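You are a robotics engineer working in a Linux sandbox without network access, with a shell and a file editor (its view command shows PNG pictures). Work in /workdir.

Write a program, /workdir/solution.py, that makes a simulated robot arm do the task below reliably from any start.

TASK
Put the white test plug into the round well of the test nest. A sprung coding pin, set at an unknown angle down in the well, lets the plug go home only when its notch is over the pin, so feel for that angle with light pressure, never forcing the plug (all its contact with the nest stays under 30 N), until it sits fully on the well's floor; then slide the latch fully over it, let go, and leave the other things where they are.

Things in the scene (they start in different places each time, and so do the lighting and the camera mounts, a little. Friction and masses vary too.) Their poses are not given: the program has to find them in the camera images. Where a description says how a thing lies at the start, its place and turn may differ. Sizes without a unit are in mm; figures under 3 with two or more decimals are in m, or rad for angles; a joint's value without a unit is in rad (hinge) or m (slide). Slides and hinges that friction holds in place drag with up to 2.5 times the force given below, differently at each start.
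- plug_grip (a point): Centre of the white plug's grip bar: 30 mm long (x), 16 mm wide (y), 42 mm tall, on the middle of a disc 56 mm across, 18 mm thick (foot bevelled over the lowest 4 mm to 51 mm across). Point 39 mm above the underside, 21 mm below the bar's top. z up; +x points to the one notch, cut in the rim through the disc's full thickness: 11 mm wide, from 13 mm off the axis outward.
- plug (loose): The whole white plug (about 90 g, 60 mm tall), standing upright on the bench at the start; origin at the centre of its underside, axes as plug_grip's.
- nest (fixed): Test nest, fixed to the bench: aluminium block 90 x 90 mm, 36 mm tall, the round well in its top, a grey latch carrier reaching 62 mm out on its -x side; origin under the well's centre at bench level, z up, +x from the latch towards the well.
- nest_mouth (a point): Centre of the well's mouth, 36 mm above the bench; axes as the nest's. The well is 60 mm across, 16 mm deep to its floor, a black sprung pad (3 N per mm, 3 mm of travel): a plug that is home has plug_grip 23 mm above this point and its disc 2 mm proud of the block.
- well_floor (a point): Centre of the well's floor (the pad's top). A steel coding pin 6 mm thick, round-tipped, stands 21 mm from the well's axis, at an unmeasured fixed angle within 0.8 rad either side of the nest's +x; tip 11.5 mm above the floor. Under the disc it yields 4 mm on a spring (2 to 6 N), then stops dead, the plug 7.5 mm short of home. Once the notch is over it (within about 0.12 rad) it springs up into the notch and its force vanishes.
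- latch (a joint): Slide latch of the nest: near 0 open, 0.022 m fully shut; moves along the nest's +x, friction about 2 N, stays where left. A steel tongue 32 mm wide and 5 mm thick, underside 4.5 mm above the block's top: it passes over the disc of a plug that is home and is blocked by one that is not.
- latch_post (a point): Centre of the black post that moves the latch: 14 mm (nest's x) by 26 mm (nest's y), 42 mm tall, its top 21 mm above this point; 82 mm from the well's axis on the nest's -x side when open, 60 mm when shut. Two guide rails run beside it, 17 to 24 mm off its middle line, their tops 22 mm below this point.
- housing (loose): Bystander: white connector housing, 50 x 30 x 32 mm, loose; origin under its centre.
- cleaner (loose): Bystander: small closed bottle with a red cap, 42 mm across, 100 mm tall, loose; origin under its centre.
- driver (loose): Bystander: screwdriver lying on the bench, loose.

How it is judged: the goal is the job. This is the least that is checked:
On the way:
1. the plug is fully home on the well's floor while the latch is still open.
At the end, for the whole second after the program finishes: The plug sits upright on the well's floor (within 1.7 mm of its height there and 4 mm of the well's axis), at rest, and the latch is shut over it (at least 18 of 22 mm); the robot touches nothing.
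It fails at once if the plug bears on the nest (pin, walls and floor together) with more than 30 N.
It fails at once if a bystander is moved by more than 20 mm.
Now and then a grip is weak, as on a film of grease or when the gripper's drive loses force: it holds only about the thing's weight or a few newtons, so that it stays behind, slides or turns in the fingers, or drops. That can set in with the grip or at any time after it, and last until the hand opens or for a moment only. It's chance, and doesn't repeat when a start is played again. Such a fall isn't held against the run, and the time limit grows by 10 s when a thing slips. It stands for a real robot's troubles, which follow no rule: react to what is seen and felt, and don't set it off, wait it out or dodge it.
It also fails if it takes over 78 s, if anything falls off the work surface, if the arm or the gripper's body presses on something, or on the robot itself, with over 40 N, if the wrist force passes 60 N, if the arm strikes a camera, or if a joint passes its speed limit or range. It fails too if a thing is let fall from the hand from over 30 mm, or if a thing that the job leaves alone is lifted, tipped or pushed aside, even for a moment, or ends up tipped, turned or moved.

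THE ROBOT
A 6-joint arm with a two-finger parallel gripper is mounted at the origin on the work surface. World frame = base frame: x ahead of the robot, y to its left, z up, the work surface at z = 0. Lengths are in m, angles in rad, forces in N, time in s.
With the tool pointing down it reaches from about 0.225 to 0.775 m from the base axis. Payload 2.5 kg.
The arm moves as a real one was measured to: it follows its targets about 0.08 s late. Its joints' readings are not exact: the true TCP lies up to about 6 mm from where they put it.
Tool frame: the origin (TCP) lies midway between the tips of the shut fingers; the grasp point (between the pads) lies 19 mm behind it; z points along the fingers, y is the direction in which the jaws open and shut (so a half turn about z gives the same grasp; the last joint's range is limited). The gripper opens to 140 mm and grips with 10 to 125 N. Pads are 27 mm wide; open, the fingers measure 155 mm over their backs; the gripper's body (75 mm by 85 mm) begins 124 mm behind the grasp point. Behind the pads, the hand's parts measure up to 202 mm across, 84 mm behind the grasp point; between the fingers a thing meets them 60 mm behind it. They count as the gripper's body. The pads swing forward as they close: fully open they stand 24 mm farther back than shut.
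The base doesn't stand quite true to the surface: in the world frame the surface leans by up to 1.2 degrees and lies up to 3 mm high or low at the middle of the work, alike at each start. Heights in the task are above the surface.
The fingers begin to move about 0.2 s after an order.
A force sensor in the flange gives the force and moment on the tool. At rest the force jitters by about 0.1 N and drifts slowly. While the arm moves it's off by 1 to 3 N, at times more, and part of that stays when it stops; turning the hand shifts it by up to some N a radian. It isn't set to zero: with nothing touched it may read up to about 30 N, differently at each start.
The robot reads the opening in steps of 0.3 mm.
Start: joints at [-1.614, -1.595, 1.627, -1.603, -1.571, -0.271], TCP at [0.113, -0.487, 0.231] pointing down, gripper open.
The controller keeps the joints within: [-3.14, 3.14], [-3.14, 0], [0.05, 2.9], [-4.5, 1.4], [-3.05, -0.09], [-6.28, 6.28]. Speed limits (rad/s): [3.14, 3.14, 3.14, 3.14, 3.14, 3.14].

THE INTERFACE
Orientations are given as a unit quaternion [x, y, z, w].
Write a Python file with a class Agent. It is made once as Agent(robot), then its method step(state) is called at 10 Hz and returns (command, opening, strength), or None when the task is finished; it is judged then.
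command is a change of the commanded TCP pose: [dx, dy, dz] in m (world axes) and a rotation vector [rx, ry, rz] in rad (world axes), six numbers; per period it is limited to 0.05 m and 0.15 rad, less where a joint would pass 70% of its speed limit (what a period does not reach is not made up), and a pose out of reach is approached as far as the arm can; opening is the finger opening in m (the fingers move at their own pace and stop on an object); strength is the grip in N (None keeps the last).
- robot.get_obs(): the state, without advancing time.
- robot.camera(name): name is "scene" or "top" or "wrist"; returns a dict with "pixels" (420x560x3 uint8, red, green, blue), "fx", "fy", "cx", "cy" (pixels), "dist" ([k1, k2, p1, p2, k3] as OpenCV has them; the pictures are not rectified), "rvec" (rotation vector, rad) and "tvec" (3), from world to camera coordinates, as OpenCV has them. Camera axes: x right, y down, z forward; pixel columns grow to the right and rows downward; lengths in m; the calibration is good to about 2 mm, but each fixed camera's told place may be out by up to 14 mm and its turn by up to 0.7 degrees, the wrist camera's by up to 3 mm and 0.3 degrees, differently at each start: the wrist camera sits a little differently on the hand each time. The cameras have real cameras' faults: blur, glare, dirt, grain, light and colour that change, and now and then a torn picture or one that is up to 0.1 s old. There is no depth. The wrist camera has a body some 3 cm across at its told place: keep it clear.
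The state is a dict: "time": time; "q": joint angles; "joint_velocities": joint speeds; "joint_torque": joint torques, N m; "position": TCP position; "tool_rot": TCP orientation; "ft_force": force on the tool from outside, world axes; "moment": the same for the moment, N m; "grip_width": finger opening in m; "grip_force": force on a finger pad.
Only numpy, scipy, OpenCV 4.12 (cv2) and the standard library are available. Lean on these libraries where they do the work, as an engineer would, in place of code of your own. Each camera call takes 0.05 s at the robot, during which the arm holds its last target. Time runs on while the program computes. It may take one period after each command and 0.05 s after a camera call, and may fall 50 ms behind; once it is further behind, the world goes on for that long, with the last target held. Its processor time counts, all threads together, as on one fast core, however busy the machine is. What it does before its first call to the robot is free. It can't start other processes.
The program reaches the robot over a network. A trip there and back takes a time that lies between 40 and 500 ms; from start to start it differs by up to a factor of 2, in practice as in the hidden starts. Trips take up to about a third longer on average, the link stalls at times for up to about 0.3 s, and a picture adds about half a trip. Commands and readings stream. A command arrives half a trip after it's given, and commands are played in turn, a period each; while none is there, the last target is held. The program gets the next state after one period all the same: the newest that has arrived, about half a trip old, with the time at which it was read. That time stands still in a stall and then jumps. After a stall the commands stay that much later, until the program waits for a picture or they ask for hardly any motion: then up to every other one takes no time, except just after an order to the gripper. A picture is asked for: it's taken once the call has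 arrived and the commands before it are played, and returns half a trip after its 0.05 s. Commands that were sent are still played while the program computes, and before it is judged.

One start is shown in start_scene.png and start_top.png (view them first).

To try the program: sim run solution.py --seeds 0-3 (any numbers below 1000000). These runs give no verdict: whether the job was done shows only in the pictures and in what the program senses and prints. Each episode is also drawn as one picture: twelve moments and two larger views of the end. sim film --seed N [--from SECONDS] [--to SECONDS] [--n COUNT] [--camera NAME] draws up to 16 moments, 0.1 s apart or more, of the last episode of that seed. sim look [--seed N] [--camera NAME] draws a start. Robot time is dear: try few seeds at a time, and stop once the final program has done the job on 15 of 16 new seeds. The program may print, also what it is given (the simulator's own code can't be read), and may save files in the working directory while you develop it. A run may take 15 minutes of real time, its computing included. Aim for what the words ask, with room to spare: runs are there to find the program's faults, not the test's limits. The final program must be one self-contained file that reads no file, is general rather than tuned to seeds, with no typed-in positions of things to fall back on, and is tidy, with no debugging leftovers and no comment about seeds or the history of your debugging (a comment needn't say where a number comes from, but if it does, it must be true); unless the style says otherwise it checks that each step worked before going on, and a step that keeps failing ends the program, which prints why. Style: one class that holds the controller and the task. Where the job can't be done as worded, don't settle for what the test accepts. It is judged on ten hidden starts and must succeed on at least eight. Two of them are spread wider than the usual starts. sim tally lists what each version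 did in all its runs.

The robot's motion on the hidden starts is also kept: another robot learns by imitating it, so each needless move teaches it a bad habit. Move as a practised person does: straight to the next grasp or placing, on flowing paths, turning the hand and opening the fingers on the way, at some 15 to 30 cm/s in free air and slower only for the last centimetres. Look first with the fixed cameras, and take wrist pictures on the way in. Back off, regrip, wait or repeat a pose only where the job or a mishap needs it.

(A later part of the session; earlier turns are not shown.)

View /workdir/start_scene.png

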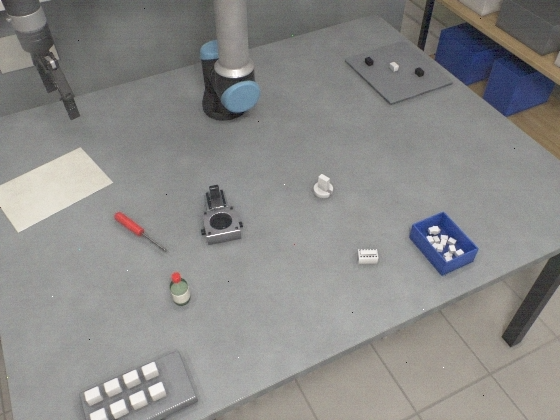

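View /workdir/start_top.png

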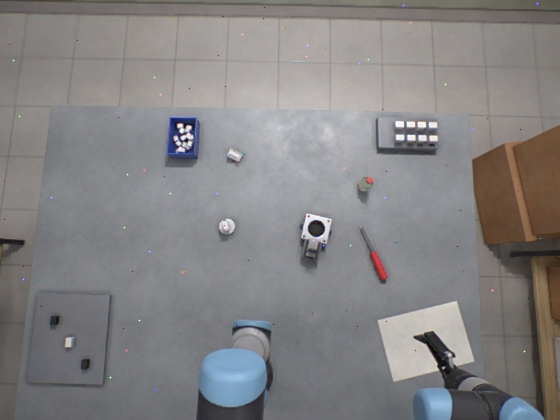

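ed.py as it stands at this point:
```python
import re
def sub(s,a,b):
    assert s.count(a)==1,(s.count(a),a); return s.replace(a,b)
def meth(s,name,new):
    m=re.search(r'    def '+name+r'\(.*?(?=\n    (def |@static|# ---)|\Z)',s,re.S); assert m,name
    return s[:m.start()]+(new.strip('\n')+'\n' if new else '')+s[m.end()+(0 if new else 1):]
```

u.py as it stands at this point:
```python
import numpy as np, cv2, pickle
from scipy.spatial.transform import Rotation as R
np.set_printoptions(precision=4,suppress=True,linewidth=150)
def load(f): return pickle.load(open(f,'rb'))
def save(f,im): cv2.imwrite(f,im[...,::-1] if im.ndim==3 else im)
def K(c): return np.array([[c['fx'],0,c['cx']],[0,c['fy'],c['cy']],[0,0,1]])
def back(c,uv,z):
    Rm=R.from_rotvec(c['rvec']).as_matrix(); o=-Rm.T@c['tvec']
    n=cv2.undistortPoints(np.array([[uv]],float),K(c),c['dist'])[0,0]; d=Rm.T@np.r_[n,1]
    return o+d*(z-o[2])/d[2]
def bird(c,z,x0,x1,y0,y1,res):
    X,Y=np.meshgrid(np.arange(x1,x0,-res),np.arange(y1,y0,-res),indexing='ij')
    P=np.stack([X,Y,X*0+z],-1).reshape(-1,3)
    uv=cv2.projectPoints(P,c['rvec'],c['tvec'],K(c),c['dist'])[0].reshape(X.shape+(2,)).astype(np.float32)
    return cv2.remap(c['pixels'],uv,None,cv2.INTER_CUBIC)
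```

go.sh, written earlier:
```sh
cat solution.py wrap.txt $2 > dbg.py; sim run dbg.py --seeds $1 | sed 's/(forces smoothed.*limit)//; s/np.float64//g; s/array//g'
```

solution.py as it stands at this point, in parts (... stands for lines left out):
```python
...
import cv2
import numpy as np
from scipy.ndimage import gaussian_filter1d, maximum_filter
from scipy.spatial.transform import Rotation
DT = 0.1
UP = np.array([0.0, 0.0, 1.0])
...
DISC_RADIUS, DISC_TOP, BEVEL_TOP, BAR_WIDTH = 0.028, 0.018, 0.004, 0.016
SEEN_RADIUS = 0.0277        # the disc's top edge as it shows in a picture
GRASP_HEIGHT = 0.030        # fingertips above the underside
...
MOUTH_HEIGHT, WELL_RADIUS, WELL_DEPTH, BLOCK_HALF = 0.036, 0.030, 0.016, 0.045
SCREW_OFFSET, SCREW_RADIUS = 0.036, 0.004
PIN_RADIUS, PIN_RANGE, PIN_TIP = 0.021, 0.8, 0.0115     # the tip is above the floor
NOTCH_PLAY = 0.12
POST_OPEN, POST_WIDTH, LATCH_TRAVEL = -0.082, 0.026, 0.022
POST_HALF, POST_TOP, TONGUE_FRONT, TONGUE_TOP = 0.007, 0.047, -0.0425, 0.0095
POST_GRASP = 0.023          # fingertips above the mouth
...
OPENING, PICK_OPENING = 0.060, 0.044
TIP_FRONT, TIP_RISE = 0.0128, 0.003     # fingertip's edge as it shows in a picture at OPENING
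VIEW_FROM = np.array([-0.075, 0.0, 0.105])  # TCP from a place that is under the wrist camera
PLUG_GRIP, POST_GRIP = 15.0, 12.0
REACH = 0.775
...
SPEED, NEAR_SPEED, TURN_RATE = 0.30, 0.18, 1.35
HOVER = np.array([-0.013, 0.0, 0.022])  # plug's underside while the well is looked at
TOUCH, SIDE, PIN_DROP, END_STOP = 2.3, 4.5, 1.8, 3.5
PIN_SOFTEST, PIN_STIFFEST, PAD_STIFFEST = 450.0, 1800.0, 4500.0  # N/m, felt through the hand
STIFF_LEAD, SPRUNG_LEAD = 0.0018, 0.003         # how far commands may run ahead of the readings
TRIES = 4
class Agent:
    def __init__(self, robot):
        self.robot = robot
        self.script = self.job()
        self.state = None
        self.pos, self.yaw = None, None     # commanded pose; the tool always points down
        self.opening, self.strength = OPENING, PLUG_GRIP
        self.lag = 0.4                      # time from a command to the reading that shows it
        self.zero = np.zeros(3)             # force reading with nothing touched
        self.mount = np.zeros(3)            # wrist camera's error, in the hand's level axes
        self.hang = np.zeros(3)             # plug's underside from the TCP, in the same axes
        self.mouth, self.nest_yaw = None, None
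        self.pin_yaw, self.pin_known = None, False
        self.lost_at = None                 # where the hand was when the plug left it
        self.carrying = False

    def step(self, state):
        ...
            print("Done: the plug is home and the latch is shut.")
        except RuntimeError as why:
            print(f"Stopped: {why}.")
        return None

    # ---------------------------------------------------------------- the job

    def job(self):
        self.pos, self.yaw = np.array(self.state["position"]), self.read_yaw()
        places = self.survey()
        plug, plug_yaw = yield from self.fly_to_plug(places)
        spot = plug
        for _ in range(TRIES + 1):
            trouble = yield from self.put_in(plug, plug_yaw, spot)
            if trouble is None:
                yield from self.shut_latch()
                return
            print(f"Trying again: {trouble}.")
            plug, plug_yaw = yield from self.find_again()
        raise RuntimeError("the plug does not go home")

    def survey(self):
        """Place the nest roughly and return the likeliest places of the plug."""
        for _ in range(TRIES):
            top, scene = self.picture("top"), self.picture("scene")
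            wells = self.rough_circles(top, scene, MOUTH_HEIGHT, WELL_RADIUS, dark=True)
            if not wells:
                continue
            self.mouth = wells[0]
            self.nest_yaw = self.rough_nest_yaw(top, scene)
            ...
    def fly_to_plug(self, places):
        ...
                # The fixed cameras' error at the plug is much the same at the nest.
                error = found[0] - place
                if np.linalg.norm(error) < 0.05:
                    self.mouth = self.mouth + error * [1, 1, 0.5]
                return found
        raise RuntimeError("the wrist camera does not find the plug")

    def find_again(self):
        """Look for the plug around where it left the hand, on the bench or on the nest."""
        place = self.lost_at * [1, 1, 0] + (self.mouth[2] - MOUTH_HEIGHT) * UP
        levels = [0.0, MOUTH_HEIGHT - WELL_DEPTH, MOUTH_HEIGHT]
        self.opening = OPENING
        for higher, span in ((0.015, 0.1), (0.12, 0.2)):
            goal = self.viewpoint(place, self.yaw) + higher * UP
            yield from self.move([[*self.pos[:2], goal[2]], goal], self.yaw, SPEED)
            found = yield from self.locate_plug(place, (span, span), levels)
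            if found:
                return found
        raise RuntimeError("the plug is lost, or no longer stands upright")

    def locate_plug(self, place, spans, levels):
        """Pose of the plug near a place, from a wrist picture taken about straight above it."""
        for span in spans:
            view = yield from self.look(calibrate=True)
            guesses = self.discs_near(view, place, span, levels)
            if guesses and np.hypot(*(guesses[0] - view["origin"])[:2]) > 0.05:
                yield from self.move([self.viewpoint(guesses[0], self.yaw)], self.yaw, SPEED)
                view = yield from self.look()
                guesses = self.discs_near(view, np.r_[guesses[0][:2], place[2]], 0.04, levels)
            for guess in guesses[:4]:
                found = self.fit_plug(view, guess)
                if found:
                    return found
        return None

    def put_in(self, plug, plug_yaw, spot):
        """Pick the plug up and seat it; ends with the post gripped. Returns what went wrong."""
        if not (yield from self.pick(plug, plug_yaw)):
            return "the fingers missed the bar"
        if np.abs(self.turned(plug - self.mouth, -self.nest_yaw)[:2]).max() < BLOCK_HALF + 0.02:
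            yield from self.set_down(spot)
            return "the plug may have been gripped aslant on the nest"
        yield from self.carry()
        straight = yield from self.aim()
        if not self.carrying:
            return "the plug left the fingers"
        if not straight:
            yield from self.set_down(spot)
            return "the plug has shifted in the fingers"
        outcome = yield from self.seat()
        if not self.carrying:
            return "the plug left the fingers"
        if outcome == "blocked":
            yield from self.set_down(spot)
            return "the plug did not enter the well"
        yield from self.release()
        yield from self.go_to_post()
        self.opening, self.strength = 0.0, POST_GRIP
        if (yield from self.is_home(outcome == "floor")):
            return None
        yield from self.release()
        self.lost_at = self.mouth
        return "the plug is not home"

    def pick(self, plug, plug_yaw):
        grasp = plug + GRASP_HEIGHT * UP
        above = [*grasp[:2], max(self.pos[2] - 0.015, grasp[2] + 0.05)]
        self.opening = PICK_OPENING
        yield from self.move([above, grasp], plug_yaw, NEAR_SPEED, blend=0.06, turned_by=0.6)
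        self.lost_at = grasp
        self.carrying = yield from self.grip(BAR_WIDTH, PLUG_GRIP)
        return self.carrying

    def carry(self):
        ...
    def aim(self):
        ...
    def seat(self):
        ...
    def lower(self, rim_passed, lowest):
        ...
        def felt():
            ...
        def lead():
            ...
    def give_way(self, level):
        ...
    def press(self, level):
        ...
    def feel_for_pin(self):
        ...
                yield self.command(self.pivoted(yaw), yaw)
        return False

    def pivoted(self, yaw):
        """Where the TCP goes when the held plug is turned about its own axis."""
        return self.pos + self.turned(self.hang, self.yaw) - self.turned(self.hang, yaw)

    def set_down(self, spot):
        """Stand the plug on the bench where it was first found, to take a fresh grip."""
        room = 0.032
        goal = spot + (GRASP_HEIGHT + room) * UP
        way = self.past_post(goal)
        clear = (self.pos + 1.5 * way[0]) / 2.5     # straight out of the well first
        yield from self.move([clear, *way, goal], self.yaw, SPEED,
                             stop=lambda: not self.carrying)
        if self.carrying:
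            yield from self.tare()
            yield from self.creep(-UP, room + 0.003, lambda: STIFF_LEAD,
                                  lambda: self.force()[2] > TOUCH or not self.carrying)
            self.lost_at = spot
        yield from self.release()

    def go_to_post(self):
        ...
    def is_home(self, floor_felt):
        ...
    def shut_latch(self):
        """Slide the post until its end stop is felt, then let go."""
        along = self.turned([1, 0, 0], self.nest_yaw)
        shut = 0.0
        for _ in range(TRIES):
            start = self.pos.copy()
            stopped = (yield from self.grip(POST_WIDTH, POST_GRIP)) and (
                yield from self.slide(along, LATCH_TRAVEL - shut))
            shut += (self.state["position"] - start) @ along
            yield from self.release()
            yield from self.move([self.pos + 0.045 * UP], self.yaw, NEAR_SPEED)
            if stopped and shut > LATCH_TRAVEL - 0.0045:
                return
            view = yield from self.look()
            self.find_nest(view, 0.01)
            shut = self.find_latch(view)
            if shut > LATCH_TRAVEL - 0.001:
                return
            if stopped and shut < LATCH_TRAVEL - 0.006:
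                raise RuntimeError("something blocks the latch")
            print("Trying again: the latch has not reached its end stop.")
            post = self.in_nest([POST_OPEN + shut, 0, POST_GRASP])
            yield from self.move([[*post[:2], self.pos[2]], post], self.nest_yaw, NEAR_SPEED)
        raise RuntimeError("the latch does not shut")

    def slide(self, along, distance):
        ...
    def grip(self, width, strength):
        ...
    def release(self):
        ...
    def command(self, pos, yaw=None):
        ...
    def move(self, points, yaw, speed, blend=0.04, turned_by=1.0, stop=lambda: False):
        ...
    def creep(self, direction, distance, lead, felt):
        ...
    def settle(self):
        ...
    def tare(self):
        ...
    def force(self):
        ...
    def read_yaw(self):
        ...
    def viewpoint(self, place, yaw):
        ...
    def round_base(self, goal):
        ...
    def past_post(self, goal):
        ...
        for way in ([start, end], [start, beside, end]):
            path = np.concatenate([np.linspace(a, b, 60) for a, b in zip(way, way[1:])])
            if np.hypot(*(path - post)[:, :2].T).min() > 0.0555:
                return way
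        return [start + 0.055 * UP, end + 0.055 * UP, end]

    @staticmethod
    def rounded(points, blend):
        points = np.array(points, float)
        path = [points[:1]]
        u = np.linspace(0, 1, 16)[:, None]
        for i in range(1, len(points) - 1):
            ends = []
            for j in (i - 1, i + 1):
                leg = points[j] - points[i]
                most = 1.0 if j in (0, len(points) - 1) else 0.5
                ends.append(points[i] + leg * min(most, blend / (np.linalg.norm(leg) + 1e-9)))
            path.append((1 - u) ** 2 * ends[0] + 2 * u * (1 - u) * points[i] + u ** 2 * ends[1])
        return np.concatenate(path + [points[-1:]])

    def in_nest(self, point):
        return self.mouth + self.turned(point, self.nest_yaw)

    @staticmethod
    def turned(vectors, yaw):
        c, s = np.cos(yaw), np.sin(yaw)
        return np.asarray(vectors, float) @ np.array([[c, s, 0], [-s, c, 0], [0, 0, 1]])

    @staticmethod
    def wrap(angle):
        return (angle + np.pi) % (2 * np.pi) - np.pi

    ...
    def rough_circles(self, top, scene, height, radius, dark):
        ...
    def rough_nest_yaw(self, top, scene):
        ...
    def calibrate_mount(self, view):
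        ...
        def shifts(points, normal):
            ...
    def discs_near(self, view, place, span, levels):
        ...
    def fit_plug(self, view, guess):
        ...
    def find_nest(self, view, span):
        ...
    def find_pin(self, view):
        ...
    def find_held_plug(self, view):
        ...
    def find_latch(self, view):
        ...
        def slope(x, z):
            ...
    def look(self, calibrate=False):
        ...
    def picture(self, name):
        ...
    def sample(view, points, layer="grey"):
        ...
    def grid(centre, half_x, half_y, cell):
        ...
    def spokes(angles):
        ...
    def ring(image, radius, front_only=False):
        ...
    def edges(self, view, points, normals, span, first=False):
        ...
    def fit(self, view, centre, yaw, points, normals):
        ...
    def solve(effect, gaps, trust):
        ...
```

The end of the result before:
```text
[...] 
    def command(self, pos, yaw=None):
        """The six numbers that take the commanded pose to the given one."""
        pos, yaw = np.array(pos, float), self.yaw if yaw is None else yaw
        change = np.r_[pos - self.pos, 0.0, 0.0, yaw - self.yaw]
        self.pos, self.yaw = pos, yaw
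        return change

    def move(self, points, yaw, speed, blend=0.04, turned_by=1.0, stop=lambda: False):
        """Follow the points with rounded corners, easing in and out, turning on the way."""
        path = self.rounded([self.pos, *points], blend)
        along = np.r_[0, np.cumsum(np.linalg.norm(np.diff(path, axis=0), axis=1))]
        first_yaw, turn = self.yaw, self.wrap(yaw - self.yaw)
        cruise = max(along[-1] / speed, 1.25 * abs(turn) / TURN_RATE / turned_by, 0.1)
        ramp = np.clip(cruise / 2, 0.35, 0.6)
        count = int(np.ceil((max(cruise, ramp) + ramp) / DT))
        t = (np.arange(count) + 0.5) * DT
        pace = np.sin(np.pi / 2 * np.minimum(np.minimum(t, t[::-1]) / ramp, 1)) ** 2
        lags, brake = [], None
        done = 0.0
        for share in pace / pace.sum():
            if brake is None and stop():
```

```bash
cd /workdir; python3 - <<'E'
from ed import *
s=open('solution.py').read()
s=meth(s,'job','''
    def job(self):
        self.pos, self.yaw = np.array(self.state["position"]), self.read_yaw()
        plug, plug_yaw = yield from self.fly_to_plug(self.survey())
        self.spot = plug
        for _ in range(TRIES + 1):
            trouble = yield from self.put_in(plug, plug_yaw)
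            if trouble is None:
                break
            print(f"Trying again: {trouble}.")
            plug, plug_yaw = yield from self.find_again()
            if self.sits_home(plug, plug_yaw, floor_felt=False):
                yield from self.come_down_on_post(0.0)
                break
        else:
            raise RuntimeError("the plug does not go home")
        yield from self.shut_latch()
''')
s=meth(s,'find_again','''
    def find_again(self):
        """Look for the plug where it left the hand, then, from higher up, along its whole way."""
        bench = (self.mouth[2] - MOUTH_HEIGHT) * UP
        levels = [0.0, MOUTH_HEIGHT - WELL_DEPTH, MOUTH_HEIGHT]
        midway = (self.spot + self.mouth) / 2
        self.opening = OPENING
        for place, higher, span in ((self.lost_at, 0.015, 0.1), (midway, 0.15, 0.33)):
            place = place * [1, 1, 0] + bench
            goal = self.viewpoint(place, self.yaw) + higher * UP
            yield from self.move([[*self.pos[:2], goal[2]], goal], self.yaw, SPEED)
            found = yield from self.locate_plug(place, (span, span), levels)
            if found:
                return found
        raise RuntimeError("the plug is lost, or no longer stands upright")
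''')
s=sub(s,"plug_yaw, spot):","plug_yaw):")
s=s.replace("self.set_down(spot)","self.set_down()").replace("def set_down(self, spot)","def set_down(self)")
s=sub(s,"goal = spot + (GRASP","goal = self.spot + (GRASP")
s=sub(s,"self.lost_at = spot","self.lost_at = self.spot")
s=sub(s,"clear = (self.pos + 1.5 * way[0]) / 2.5     # straight out of the well first","clear = self.pos + 0.6 * (way[0] - self.pos)    # straight out of the well first")
s=sub(s,"        self.lost_at = None ","        self.spot = None                    # where the plug first stood\n        self.lost_at = None ")
s=sub(s,"        self.opening, self.strength = 0.0, POST_GRIP\n","        self.opening, self.strength = 0.0, POST_GRIP    # the fingers close during the picture\n")
s=meth(s,'is_home','''
    def come_down_on_post(self, shut):
        post = self.in_nest([POST_OPEN + shut, 0, POST_GRASP])
        yield from self.move([[*post[:2], self.pos[2]], post], self.nest_yaw, NEAR_SPEED,
                             blend=0.015, turned_by=0.5)

    def is_home(self, floor_felt):
        """From the post the camera looks straight down on the plug in the well."""
        for _ in range(3):
            view = yield from self.look()
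            self.find_nest(view, 0.01)
            found = self.fit_plug(view, self.mouth - WELL_DEPTH * UP)
            if found and self.sits_home(*found, floor_felt):
                return True
        return False

    def sits_home(self, plug, plug_yaw, floor_felt):
        offset = plug - (self.mouth - WELL_DEPTH * UP)
        over_pin = self.pin_known and abs(self.wrap(plug_yaw - self.pin_yaw)) < NOTCH_PLAY
        return np.hypot(*offset[:2]) < 0.004 and offset[2] < 0.002 and (floor_felt or over_pin)
''')
s=sub(s,'''            post = self.in_nest([POST_OPEN + shut, 0, POST_GRASP])
            yield from self.move([[*post[:2], self.pos[2]], post], self.nest_yaw, NEAR_SPEED)
''','''            yield from self.come_down_on_post(shut)
''')
s=sub(s,'''                yield from self.move([self.viewpoint(guesses[0], self.yaw)], self.yaw, SPEED)
                view = yield from self.look()
                guesses = self.discs_near(view, np.r_[guesses[0][:2], place[2]], 0.04, levels)
''','''                under = np.r_[guesses[0][:2], place[2]]
                goal = self.viewpoint(under, self.yaw) + max(levels) / 2 * UP
                yield from self.move([goal], self.yaw, SPEED)
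                view = yield from self.look()
                guesses = self.discs_near(view, under, 0.04, levels)
''')
s=sub(s,"        above = [*grasp[:2], max(self.pos[2] - 0.015, grasp[2] + 0.05)]\n","        above = [*grasp[:2], max(self.pos[2] - 0.015, grasp[2] + 0.05)]\n")
s=sub(s,"    def turned(vectors, yaw):\n","    def turned(vectors, yaw):\n        \"\"\"The vectors turned about the vertical.\"\"\"\n")
s=sub(s,"    def rounded(points, blend):\n","    def rounded(points, blend):\n        \"\"\"The polyline with its corners cut by parabolas that begin up to blend from them.\"\"\"\n")
open('solution.py','w').write(s)
E
cat > fault2.txt <<'E'

# fake faults: (a) plug set down early on the way and thought lost elsewhere, (b) plug let go just inside the well
_c=Agent.carry
def _carry(s):
    if not hasattr(s,'d1'):
        s.d1=1; g=s.pos+.55*(s.mouth-s.pos)*[1,1,0]+.004*UP
        yield from s.move([s.pos+.02*UP,g+.02*UP,g],s.yaw,SPEED); yield from s.release(); s.lost_at=s.spot+[0,.05,0]; print('   FAKE drop',g); return
    yield from _c(s)
Agent.carry=_carry
_l=Agent.lower
def _lower(s,a,b):
    if not hasattr(s,'d2'):
        s.d2=1; yield from _l(s,a,a+.001); yield from s.release(); s.lost_at=s.pos.copy(); print('   FAKE drop in well'); return True
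    return (yield from _l(s,a,b))
Agent.lower=_lower
E
sh go.sh 18-19 fault2.txt; sh go.sh 20-23
```

```text
seed 18: ran (32.23 s, 0.15 s of it while the program computed)
  peaks : {'wrist_N': 22.34, 'joint_speed': 0.45}
  printed:
    0.0-4.0 fly_to_plug (([0.5072, 0.2265, 0.0066]), (-0.34906585039886595)) mount [2.4 2.  0. ]
    log 21
       FAKE drop [0.5534 0.0401 0.0406]
    7.3-7.3 aim False mouth [ 0.5912 -0.1125  0.0393] yaw -0.23 pin None False
    Trying again: the plug left the fingers.
    7.3-13.1 find_again (([0.5539, 0.0394, 0.0049]), (-0.3316125578789224)) 
    16.9-16.9 aim False mouth [ 0.5912 -0.1125  0.0393] yaw -0.23 pin None False
    Trying again: the plug left the fingers.
    16.9-18.0 find_again (([0.5532, 0.0394, 0.0051]), (-0.3316125578789224)) 
       nest True [ 0.5608 -8.236  -2.2306]
       held True [ -0.2135   0.     -30.    ] 1.2
    20.8-21.0 aim True mouth [ 0.5915 -0.1219  0.0371] yaw -0.23 pin 0.74 True
       FAKE drop in well
    21.0-24.5 seat unfelt level 12.5 lag 0.26
    Trying again: the plug left the fingers.
    24.5-25.5 find_again (([ 0.5907, -0.1214,  0.0191]), (0.5061454830783556)) 
    28.1-29.7 slide True 
    27.6-30.8 shut_latch None 
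    Done: the plug is home and the latch is shut.
seed 19: ran (30.0 s, 0.13 s of it while the program computed)
  peaks : {'wrist_N': 21.18, 'joint_speed': 0.42}
  printed:
    0.0-4.3 fly_to_plug (([0.5457, 0.3181, 0.0052]), (0.593411945678072)) mount [-0.05 -0.6   0.  ]
    log 22
       FAKE drop [0.5837 0.1184 0.0392]
    8.8-8.8 aim False mouth [ 0.6147 -0.0449  0.0386] yaw -0.26 pin None False
    Trying again: the plug left the fingers.
    8.8-15.1 find_again (([0.5872, 0.1164, 0.0034]), (0.593411945678072)) 
       nest True [ 1.0276 -6.8973 -2.8533]
       held True [ -2.2848   0.     -30.    ] 0.4
    19.1-19.3 aim True mouth [ 0.6156 -0.0522  0.0358] yaw -0.25 pin -0.3 True
       FAKE drop in well
    19.3-22.9 seat unfelt level 12.5 lag 0.36
    Trying again: the plug left the fingers.
    22.9-23.8 find_again (([ 0.616 , -0.0516,  0.0187]), (-0.5585053606381853)) 
    25.6-27.3 slide True 
    25.0-28.5 shut_latch None 
    Done: the plug is home and the latch is shut.
seed 18 drawn, picture: /workdir/pics/film_49_18.png
seed 19 drawn, picture: /workdir/pics/film_49_19.png
2 run
seed 20: ran (19.53 s, 0.07 s of it while the program computed)
  peaks : {'wrist_N': 23.84, 'joint_speed': 0.29}
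  printed:
    0.0-4.3 fly_to_plug (([0.4093, 0.3739, 0.0095]), (-0.08726646259971638)) mount [0.05 1.2  0.  ]
    log 26
       nest True [-2.297  -4.752  -2.7011]
       held True [  0.6661   0.     -30.    ] 1.1
    8.8-9.0 aim True mouth [ 0.485  -0.163   0.0381] yaw 0.03 pin -0.16 True
    9.0-13.1 seat floor level -3.2 lag 0.29
       nest True [-0.6386  0.7426  0.2151]
       home (([ 0.5134, -0.3183, -1.3987]), (-0.01))
    14.5-14.7 is_home True 
    15.0-17.0 slide True 
    14.7-18.1 shut_latch None 
    Done: the plug is home and the latch is shut.
seed 21: ran (16.55 s, 0.06 s of it while the program computed)
  peaks : {'wrist_N': 21.01, 'joint_speed': 0.31}
  printed:
    0.0-3.6 fly_to_plug (([0.5313, 0.1311, 0.0035]), (-0.017453292519943098)) mount [-1.2  1.4  0. ]
    log 23
       nest True [-1.6025 -2.4418 -3.2393]
       held True [ -1.1222   0.     -30.    ] 0.5
    7.3-7.4 aim True mouth [ 0.6736 -0.1868  0.0345] yaw -0.23 pin 0.23 True
    7.4-11.1 seat floor level -3.5 lag 0.25
       nest True [0.0287 1.2851 1.0797]
       home (([ 0.474 , -0.2807, -2.2391]), (-0.0))
    12.4-12.6 is_home True 
    12.9-14.1 slide True 
    12.6-15.2 shut_latch None 
    Done: the plug is home and the latch is shut.
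seed 22: ran (19.51 s, 0.07 s of it while the program computed)
  peaks : {'wrist_N': 20.18, 'joint_speed': 0.28}
  printed:
    0.0-4.0 fly_to_plug (([0.648 , 0.2559, 0.002 ]), (0.20943951023931984)) mount [0.15 1.1  0.  ]
    log 24
       nest True [ 0.6456 -4.6535 -2.9114]
       held True [ -0.9274   0.     -30.    ] 0.2
    8.2-8.4 aim True mouth [ 0.5916 -0.1509  0.0341] yaw 0.11 pin -0.04 True
    8.4-14.0 seat floor level -1.9 lag 0.49
       nest True [-0.6967  1.1025  1.3342]
       home (([ 0.5363, -0.3363, -2.4381]), (-0.0))
    15.3-15.5 is_home True 
    15.7-17.0 slide True 
    15.5-18.1 shut_latch None 
    Done: the plug is home and the latch is shut.
seed 23: ran (17.11 s, 0.07 s of it while the program computed)
  peaks : {'wrist_N': 18.93, 'joint_speed': 0.41}
  printed:
    0.0-3.9 fly_to_plug (([0.5046, 0.2272, 0.0094]), (0.27925268031909267)) mount [1.4 1.9 0. ]
    log 25
       nest True [ 6.2311 -2.4608 -4.1067]
       held True [ -0.6609   0.     -30.    ] 0.7
    7.8-8.0 aim True mouth [ 0.7057 -0.0729  0.0366] yaw -0.22 pin 0.24 True
    8.0-11.4 seat floor level 0.5 lag 0.27
       nest True [ 0.2118  0.921  -0.6393]
       home (([-0.2847, -0.0252,  1.0018]), (-0.0))
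    12.7-12.8 is_home True 
    13.3-14.6 slide True 
    12.8-15.7 shut_latch None 
    Done: the plug is home and the latch is shut.
seed 20 drawn, picture: /workdir/pics/film_53_20.png
seed 21 drawn, picture: /workdir/pics/film_53_21.png
seed 22 drawn, picture: /workdir/pics/film_53_22.png
seed 23 drawn, picture: /workdir/pics/film_53_23.png
4 run
```

```bash
cd /workdir; python3 - <<'E'
from ed import *
s=open('solution.py').read()
s=sub(s,'''        return np.hypot(*offset[:2]) < 0.004 and offset[2] < 0.002 and (floor_felt or over_pin)
''','''        highest = 0.004 if floor_felt and over_pin else 0.0025  # glare makes the disc look higher
        return np.hypot(*offset[:2]) < 0.004 and offset[2] < highest and (floor_felt or over_pin)
''')
open('solution.py','w').write(s)
E
awk 'length>100' solution.py; sed -n '/def move/,$p' solution.py | head -130; sim run solution.py --seeds 500-507 | sed 's/(forces smoothed.*limit)//'
```

```text
    def move(self, points, yaw, speed, blend=0.04, turned_by=1.0, stop=lambda: False):
        """Follow the points with rounded corners, easing in and out, turning on the way."""
        path = self.rounded([self.pos, *points], blend)
        along = np.r_[0, np.cumsum(np.linalg.norm(np.diff(path, axis=0), axis=1))]
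        first_yaw, turn = self.yaw, self.wrap(yaw - self.yaw)
        cruise = max(along[-1] / speed, 1.25 * abs(turn) / TURN_RATE / turned_by, 0.1)
        ramp = np.clip(cruise / 2, 0.35, 0.6)
        count = int(np.ceil((max(cruise, ramp) + ramp) / DT))
        t = (np.arange(count) + 0.5) * DT
        pace = np.sin(np.pi / 2 * np.minimum(np.minimum(t, t[::-1]) / ramp, 1)) ** 2
        lags, brake = [], None
        done = 0.0
        for share in pace / pace.sum():
            if brake is None and stop():
                brake = 1.0
            if brake is not None:
                brake -= 0.25
                if brake <= 0:
                    break
                share *= brake
            done += share
            if share * along[-1] > 0.9 * SPEED * DT:
                behind = np.linalg.norm(self.pos - self.state["position"])
                lags.append(behind / (share * along[-1]) * DT + DT)
            target = [np.interp(done * along[-1], along, path[:, i]) for i in range(3)]
            u = min(done / turned_by, 1.0)
            yield self.command(target, first_yaw + turn * (u + u * u * (3 - 2 * u)) / 2)
        if len(lags) >= 8:
            self.lag = float(np.median(lags[len(lags) // 2:]))

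    def creep(self, direction, distance, lead, felt):
        """Advance until felt(). The readings come late, so the commands stay within lead() of
        them: that bounds the force with which anything can be met."""
        goal = self.pos @ direction + distance
        waited = 0
        while not felt():
            ahead = (self.pos - self.state["position"]) @ direction
            left = goal - self.pos @ direction
            step = max(0.0, min(lead() / self.lag * DT, lead() - ahead, left))
            waited = waited + 1 if step < 1e-5 else 0
            if left < 1e-5 and waited * DT > self.lag + 0.3:
                return False
            if waited > 40:
                raise RuntimeError("the arm does not follow its commands")
            yield self.command(self.pos + step * direction)
        return True

    def settle(self):
        """Hold until the readings have caught up with the commands."""
        last = self.state
        for held in range(1, 30):
            yield self.command(self.pos)
            fresh = self.state["time"] > last["time"]
            moved = np.linalg.norm(self.state["position"] - last["position"])
            turned = abs(self.wrap(self.read_yaw() - self.yaw))
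            near = np.linalg.norm(self.state["position"] - self.pos) < 0.0004
            if fresh and moved < 0.0003 and turned < 0.01 and (near or held * DT > self.lag + 0.3):
                return
            last = self.state

    def tare(self):
        yield from self.settle()
        self.zero = np.array(self.state["ft_force"])

    def force(self):
        return self.state["ft_force"] - self.zero

    def read_yaw(self):
        x_axis = Rotation.from_quat(self.state["tool_rot"]).apply([1, 0, 0])
        return np.arctan2(x_axis[1], x_axis[0])

    # ---------------------------------------------------------------- paths

    def viewpoint(self, place, yaw):
        """Where the TCP is when the wrist camera looks down on a place."""
        return place + self.turned(VIEW_FROM, yaw)

    def round_base(self, goal):
        """Way to the goal, bowed outwards where a straight one would come close to the base."""
        line = np.linspace(self.pos, goal, 41)
        radii = np.hypot(line[:, 0], line[:, 1])
        i = radii.argmin()
        if radii[i] > min(0.32, radii[0], radii[-1]) - 0.01:
            return [goal]
        return [line[i] * [0.38 / radii[i], 0.38 / radii[i], 1], goal]

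    def past_post(self, goal):
        """Way for the held plug: up, then across to the goal, beside the post or else over it."""
        level = self.in_nest(HOVER)[2] + GRASP_HEIGHT
        start, end = np.array([*self.pos[:2], level]), np.array([*goal[:2], level])
        post = self.in_nest([POST_OPEN, 0, 0])
        far = max(start, end, key=lambda p: np.linalg.norm(p - self.mouth))
        side = np.sign(self.turned(far - self.mouth, -self.nest_yaw)[1])
        beside = self.in_nest(HOVER + [0, side * 0.09, GRASP_HEIGHT])
        for way in ([start, end], [start, beside, end]):
            path = np.concatenate([np.linspace(a, b, 60) for a, b in zip(way, way[1:])])
            if np.hypot(*(path - post)[:, :2].T).min() > 0.0555:
                return way
        return [start + 0.055 * UP, end + 0.055 * UP, end]

    @staticmethod
    def rounded(points, blend):
        """The polyline with its corners cut by parabolas that begin up to blend from them."""
        points = np.array(points, float)
        path = [points[:1]]
        u = np.linspace(0, 1, 16)[:, None]
        for i in range(1, len(points) - 1):
            ends = []
            for j in (i - 1, i + 1):
                leg = points[j] - points[i]
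                most = 1.0 if j in (0, len(points) - 1) else 0.5
                ends.append(points[i] + leg * min(most, blend / (np.linalg.norm(leg) + 1e-9)))
            path.append((1 - u) ** 2 * ends[0] + 2 * u * (1 - u) * points[i] + u ** 2 * ends[1])
        return np.concatenate(path + [points[-1:]])

    def in_nest(self, point):
        return self.mouth + self.turned(point, self.nest_yaw)

    @staticmethod
    def turned(vectors, yaw):
        """The vectors turned about the vertical."""
        c, s = np.cos(yaw), np.sin(yaw)
        return np.asarray(vectors, float) @ np.array([[c, s, 0], [-s, c, 0], [0, 0, 1]])

    @staticmethod
    def wrap(angle):
        return (angle + np.pi) % (2 * np.pi) - np.pi

    # ---------------------------------------------------------------- finding things

seed 500: ran (16.7 s, 0.07 s of it while the program computed)
  peaks : {'wrist_N': 20.25, 'joint_speed': 0.28}
  printed:
    Done: the plug is home and the latch is shut.
seed 501: ran (17.57 s, 0.07 s of it while the program computed)
  peaks : {'wrist_N': 18.09, 'joint_speed': 0.39}
  printed:
    Done: the plug is home and the latch is shut.
seed 502: ran (19.98 s, 0.07 s of it while the program computed)
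  peaks : {'wrist_N': 19.39, 'joint_speed': 0.29}
  printed:
    Done: the plug is home and the latch is shut.
seed 503: ran (17.45 s, 0.07 s of it while the program computed)
  peaks : {'wrist_N': 21.37, 'joint_speed': 0.39}
  printed:
    Done: the plug is home and the latch is shut.
seed 504: ran (18.93 s, 0.06 s of it while the program computed)
  peaks : {'wrist_N': 22.18, 'joint_speed': 0.39}
  printed:
    Done: the plug is home and the latch is shut.
seed 505: ran (17.12 s, 0.07 s of it while the program computed)
  peaks : {'wrist_N': 23.58, 'joint_speed': 0.39}
  printed:
    Done: the plug is home and the latch is shut.
seed 506: ran (18.32 s, 0.07 s of it while the program computed)
  peaks : {'wrist_N': 26.38, 'joint_speed': 0.36}
  printed:
    Done: the plug is home and the latch is shut.
seed 507: ran (20.5 s, 0.06 s of it while the program computed)
  peaks : {'wrist_N': 19.91, 'joint_speed': 0.42}
  printed:
    Done: the plug is home and the latch is shut.
seed 500 drawn, picture: /workdir/pics/film_61_500.png
seed 501 drawn, picture: /workdir/pics/film_61_501.png
seed 502 drawn, picture: /workdir/pics/film_61_502.png
seed 503 drawn, picture: /workdir/pics/film_61_503.png
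seed 504 drawn, picture: /workdir/pics/film_61_504.png
seed 505 drawn, picture: /workdir/pics/film_61_505.png
seed 506 drawn, picture: /workdir/pics/film_61_506.png
seed 507 drawn, picture: /workdir/pics/film_61_507.png
8 run
```

```bash
cd /workdir; sim run solution.py --seeds 508-515 | sed 's/(forces smoothed.*limit)//' | grep -v 'drawn\|printed'; python3 -c "
import cv2,glob,numpy as np
ims=[]
for s in range(500,516):
    im=cv2.imread(sorted(glob.glob(f'pics/film_*_{s}.png'))[-1]); c=cv2.resize(im[755:985,200:430],(460,460),interpolation=cv2.INTER_CUBIC); cv2.putText(c,str(s),(5,20),0,.7,(0,0,255),2); ims.append(c)
cv2.imwrite('a.png',np.vstack([np.hstack(ims[i:i+4]) for i in range(0,16,4)]))"; sim tally | tail -8
```

View /workdir/a.png

View /workdir/pics/film_61_506.png

```text
seed 508: ran (17.25 s, 0.07 s of it while the program computed)
  peaks : {'wrist_N': 20.94, 'joint_speed': 0.33}
    Done: the plug is home and the latch is shut.
seed 509: ran (20.06 s, 0.07 s of it while the program computed)
  peaks : {'wrist_N': 19.18, 'joint_speed': 0.42}
    Done: the plug is home and the latch is shut.
seed 510: ran (19.7 s, 0.07 s of it while the program computed)
  peaks : {'wrist_N': 20.51, 'joint_speed': 0.42}
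    Done: the plug is home and the latch is shut.
seed 511: ran (17.3 s, 0.07 s of it while the program computed)
  peaks : {'wrist_N': 24.98, 'joint_speed': 0.28}
    Done: the plug is home and the latch is shut.
seed 512: ran (16.71 s, 0.06 s of it while the program computed)
  peaks : {'wrist_N': 20.37, 'joint_speed': 0.38}
    Done: the plug is home and the latch is shut.
seed 513: ran (18.68 s, 0.05 s of it while the program computed)
  peaks : {'wrist_N': 20.31, 'joint_speed': 0.39}
    Done: the plug is home and the latch is shut.
seed 514: ran (16.98 s, 0.05 s of it while the program computed)
  peaks : {'wrist_N': 21.7, 'joint_speed': 0.38}
    Done: the plug is home and the latch is shut.
seed 515: ran (18.37 s, 0.05 s of it while the program computed)
  peaks : {'wrist_N': 20.75, 'joint_speed': 0.36}
    Done: the plug is home and the latch is shut.
8 run
version 6, dbg.py: 4 runs, on seeds 4-7; peak wrist force 24 N, highest fall 0 mm, largest shift of a thing to be left alone 0 mm
version 7, dbg.py: 4 runs, on seeds 8-11; peak wrist force 35 N, highest fall 0 mm, largest shift of a thing to be left alone 0 mm
version 8, dbg.py: 2 runs, on seeds 8-9; peak wrist force 18 N, highest fall 0 mm, largest shift of a thing to be left alone 0 mm
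version 9, dbg.py: 1 runs, on seeds 9; peak wrist force 21 N, highest fall 2 mm, largest shift of a thing to be left alone 0 mm
version 10, dbg.py: 6 runs, on seeds 12-17; peak wrist force 22 N, highest fall 0 mm, largest shift of a thing to be left alone 0 mm
version 11, dbg.py: 2 runs, on seeds 18-19; peak wrist force 22 N, highest fall 5 mm, largest shift of a thing to be left alone 0 mm
version 12, dbg.py: 4 runs, on seeds 20-23; peak wrist force 24 N, highest fall 0 mm, largest shift of a thing to be left alone 0 mm
version 13, solution.py as it stands: 16 runs, on seeds 500-515; peak wrist force 26 N, highest fall 0 mm, largest shift of a thing to be left alone 0 mm
```

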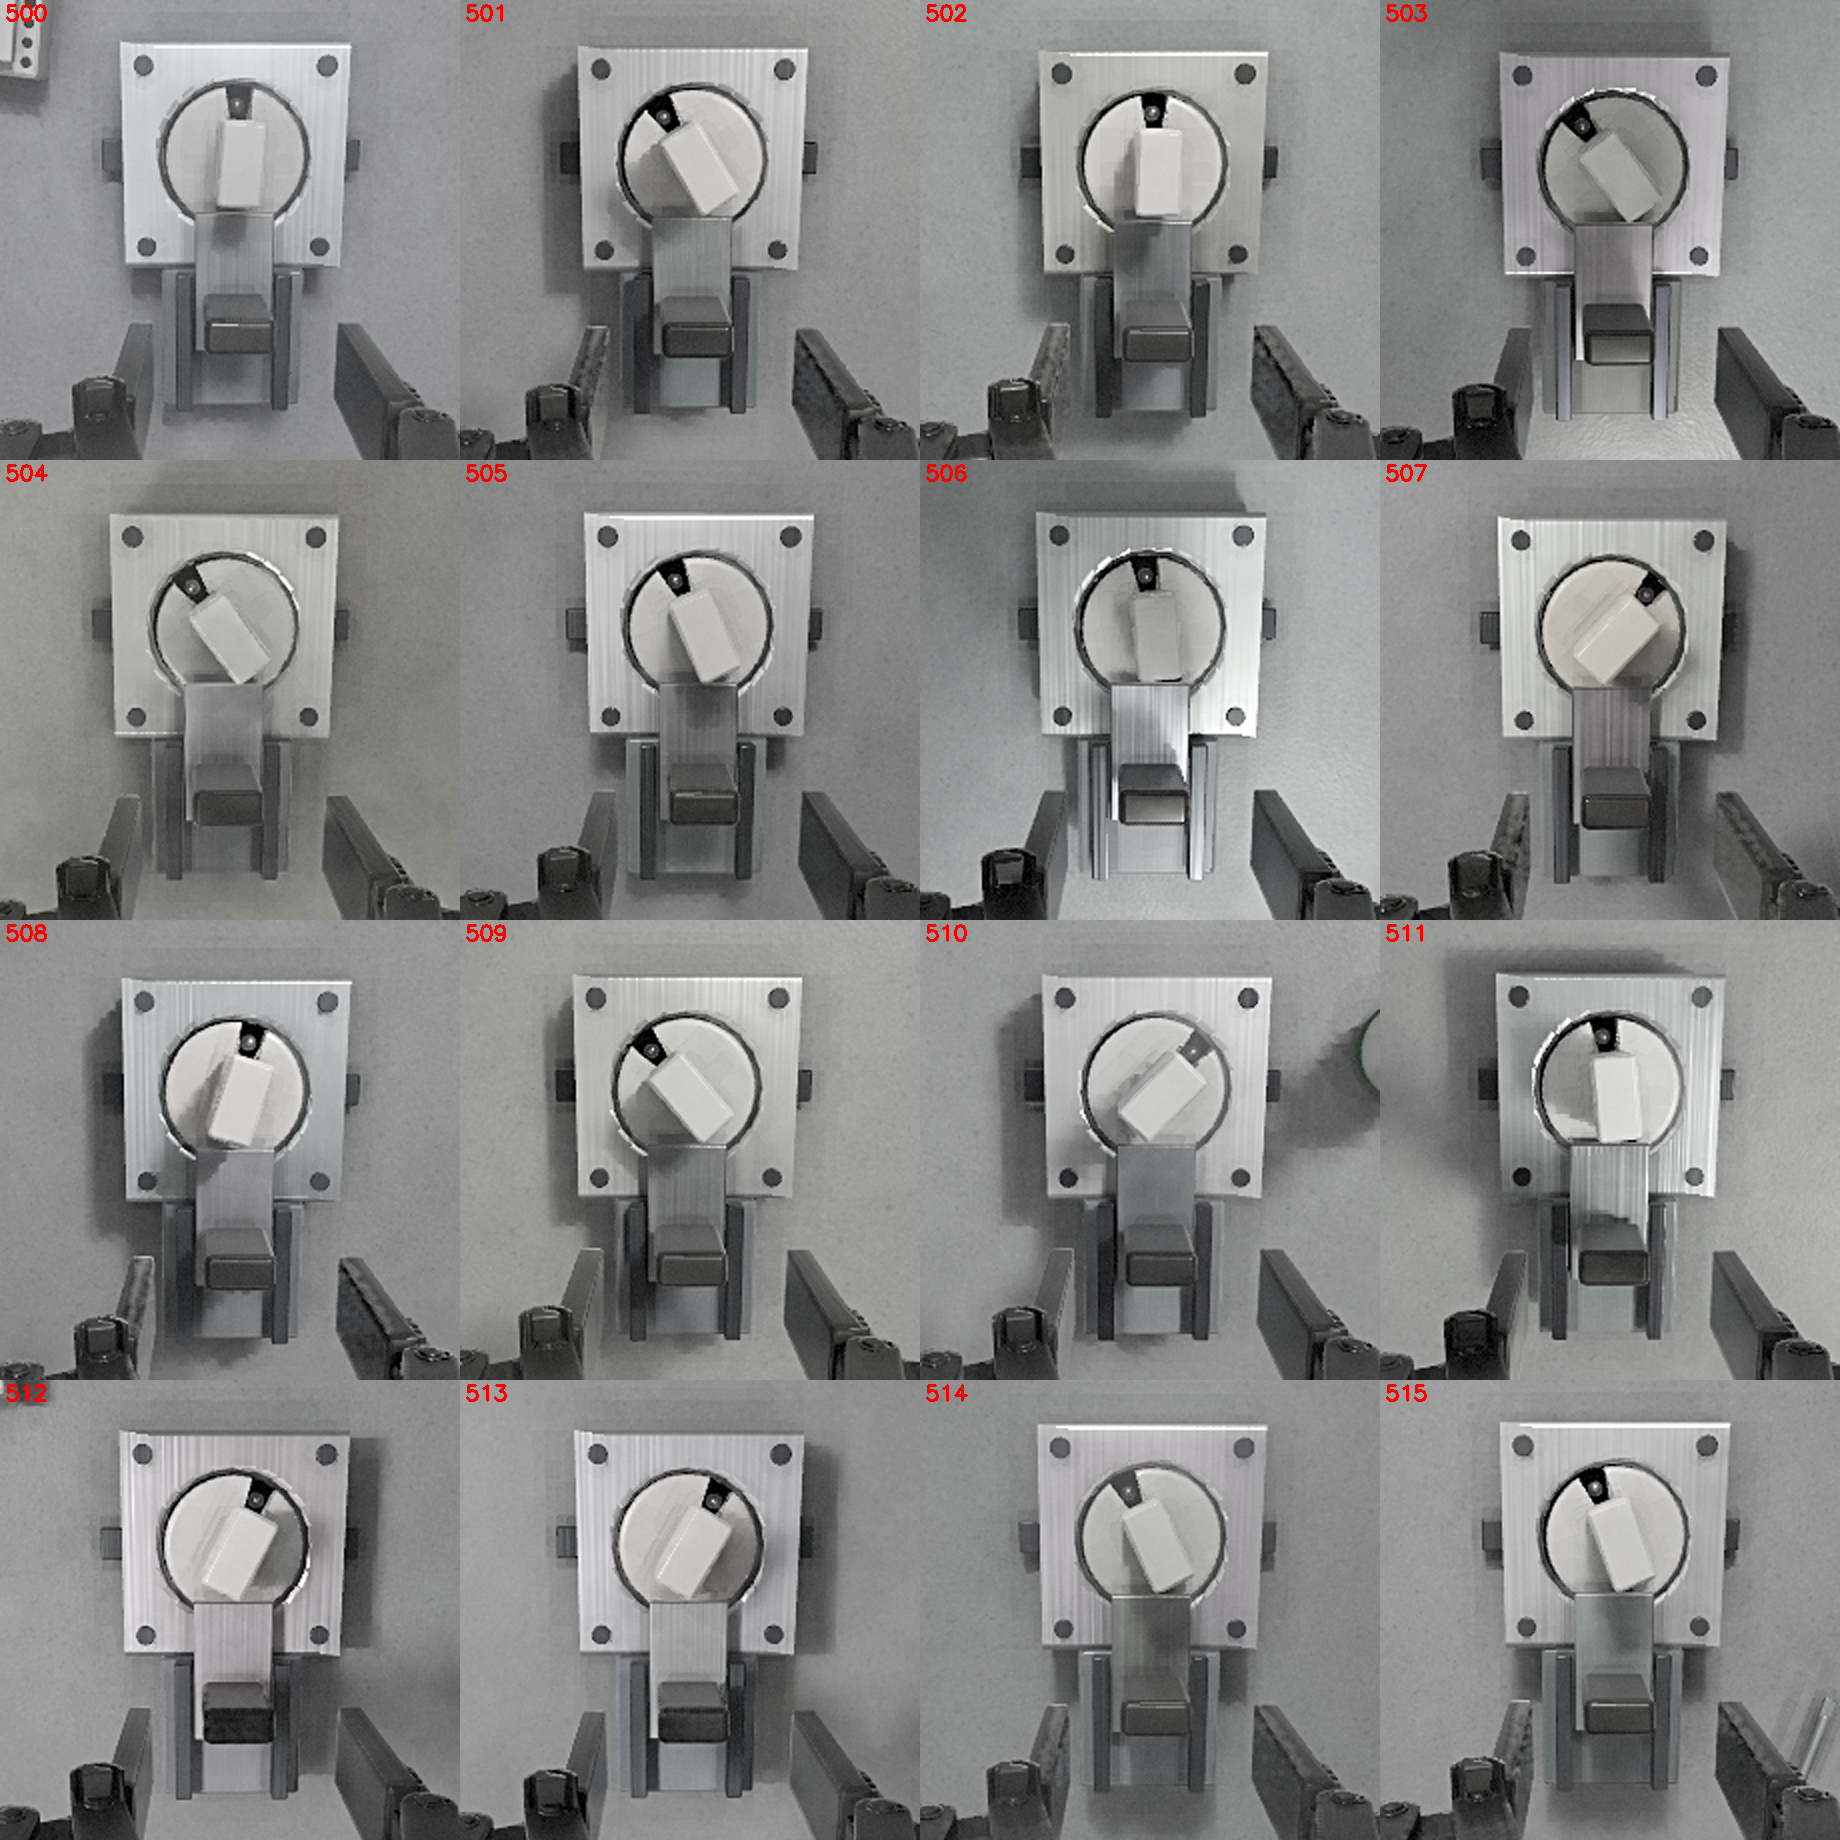

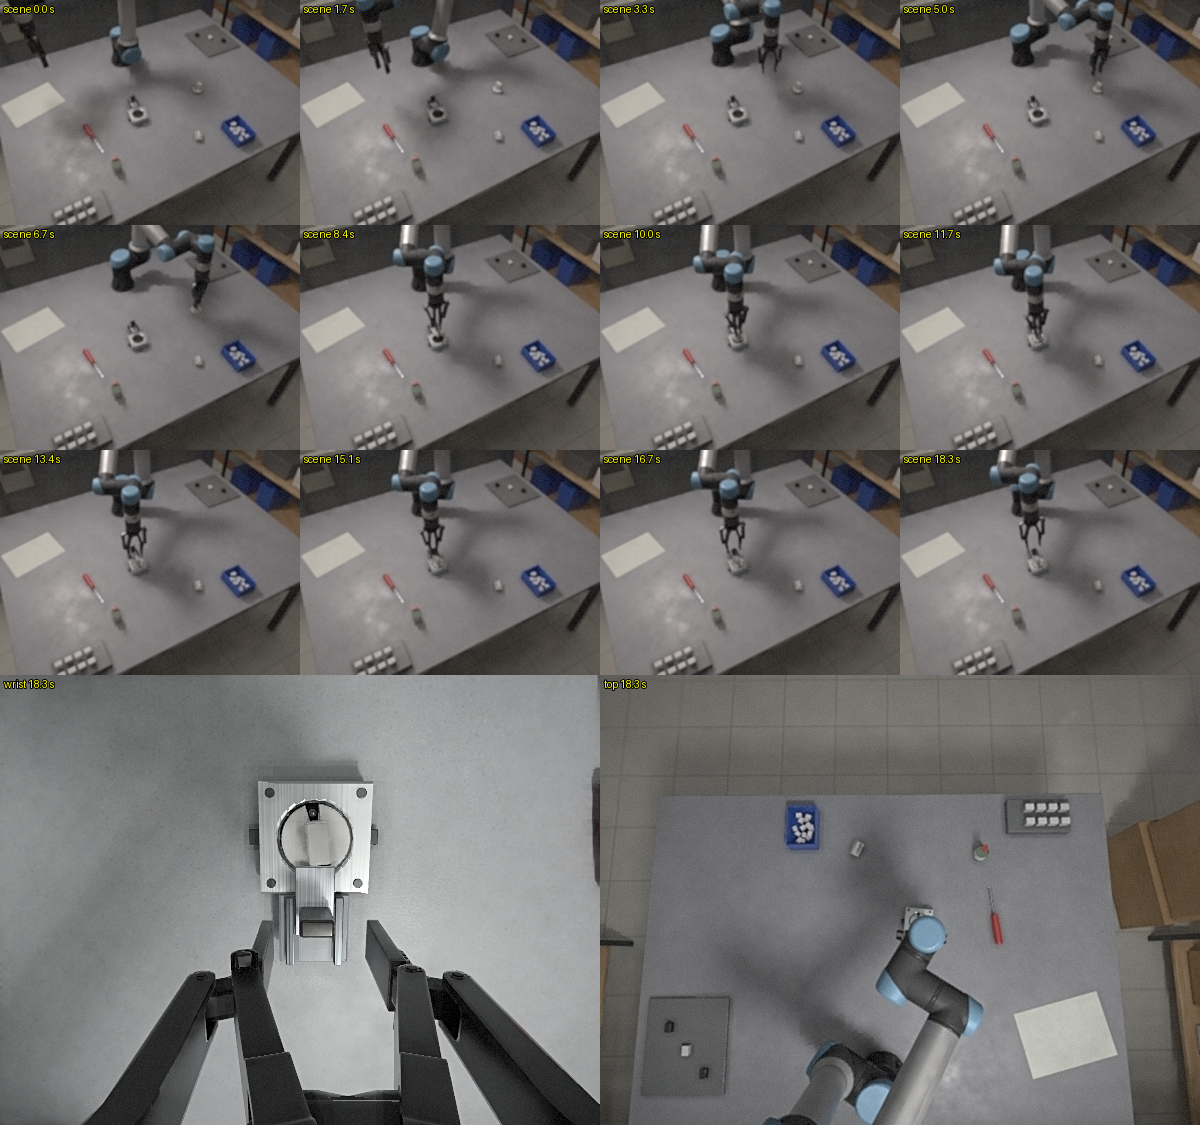

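```bash
cd /workdir; python3 -c "
from u import *
import glob
for i in range(len(glob.glob('d/r*.pkl'))):
    L,P=load(f'd/r{i}.pkl'); m={}
    for st,p,y,tag,z,op in L:
        k='well' if tag in('seat','press','feel_for_pin','give_way','put_in','go_to_post') and p[2]<.066 else 'latch' if tag in('slide','shut_latch') and p[2]<.07 else None
        if k and np.any(z): m[k]=max(m.get(k,0),round(float(np.linalg.norm(st['ft_force']-z)),1))
    print(i,m,end='; ')
"; mkdir dev; mv d *.txt a*.png b*.png an.py dbg.py ed.py go.sh off*.py probe*.py t?.py u.py v0.py dev/; rm -rf __pycache__; echo; ls; sim tally | tail -1
```

```text
0 {'well': 4.4, 'latch': 24.4}; 1 {'well': 3.3, 'latch': 22.5}; 2 {'well': 4.0, 'latch': 22.3}; 3 {'well': 4.3, 'latch': 27.6}; 4 {'well': 3.0, 'latch': 18.7}; 5 {'well': 4.6, 'latch': 16.8}; 6 {'well': 2.8, 'latch': 17.2}; 7 {'well': 3.2, 'latch': 20.5}; 8 {'well': 5.0, 'latch': 17.7}; 9 {'well': 6.4, 'latch': 18.9}; 10 {'well': 5.1, 'latch': 19.1}; 11 {'well': 4.1, 'latch': 15.7}; 12 {'well': 5.9, 'latch': 16.9}; 13 {'well': 6.8}; 14 {'well': 4.7, 'latch': 18.0}; 15 {'well': 4.8, 'latch': 17.5}; 16 {'well': 5.3, 'latch': 18.6}; 17 {'well': 5.4, 'latch': 18.1}; 18 {'well': 2.6, 'latch': 21.2}; 19 {'well': 3.3, 'latch': 17.1}; 20 {'well': 3.7, 'latch': 14.8}; 21 {'well': 1.1, 'latch': 18.9}; 22 {'well': 1.6, 'latch': 19.6}; 23 {'well': 5.5, 'latch': 18.2}; 24 {'well': 3.6, 'latch': 14.5}; 25 {'well': 3.2, 'latch': 18.0}; 26 {'well': 5.1, 'latch': 18.2}; 
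dev
pics
solution.py
start_scene.png
start_top.png
version 13, solution.py as it stands: 16 runs, on seeds 500-515; peak wrist force 26 N, highest fall 0 mm, largest shift of a thing to be left alone 0 mm
```

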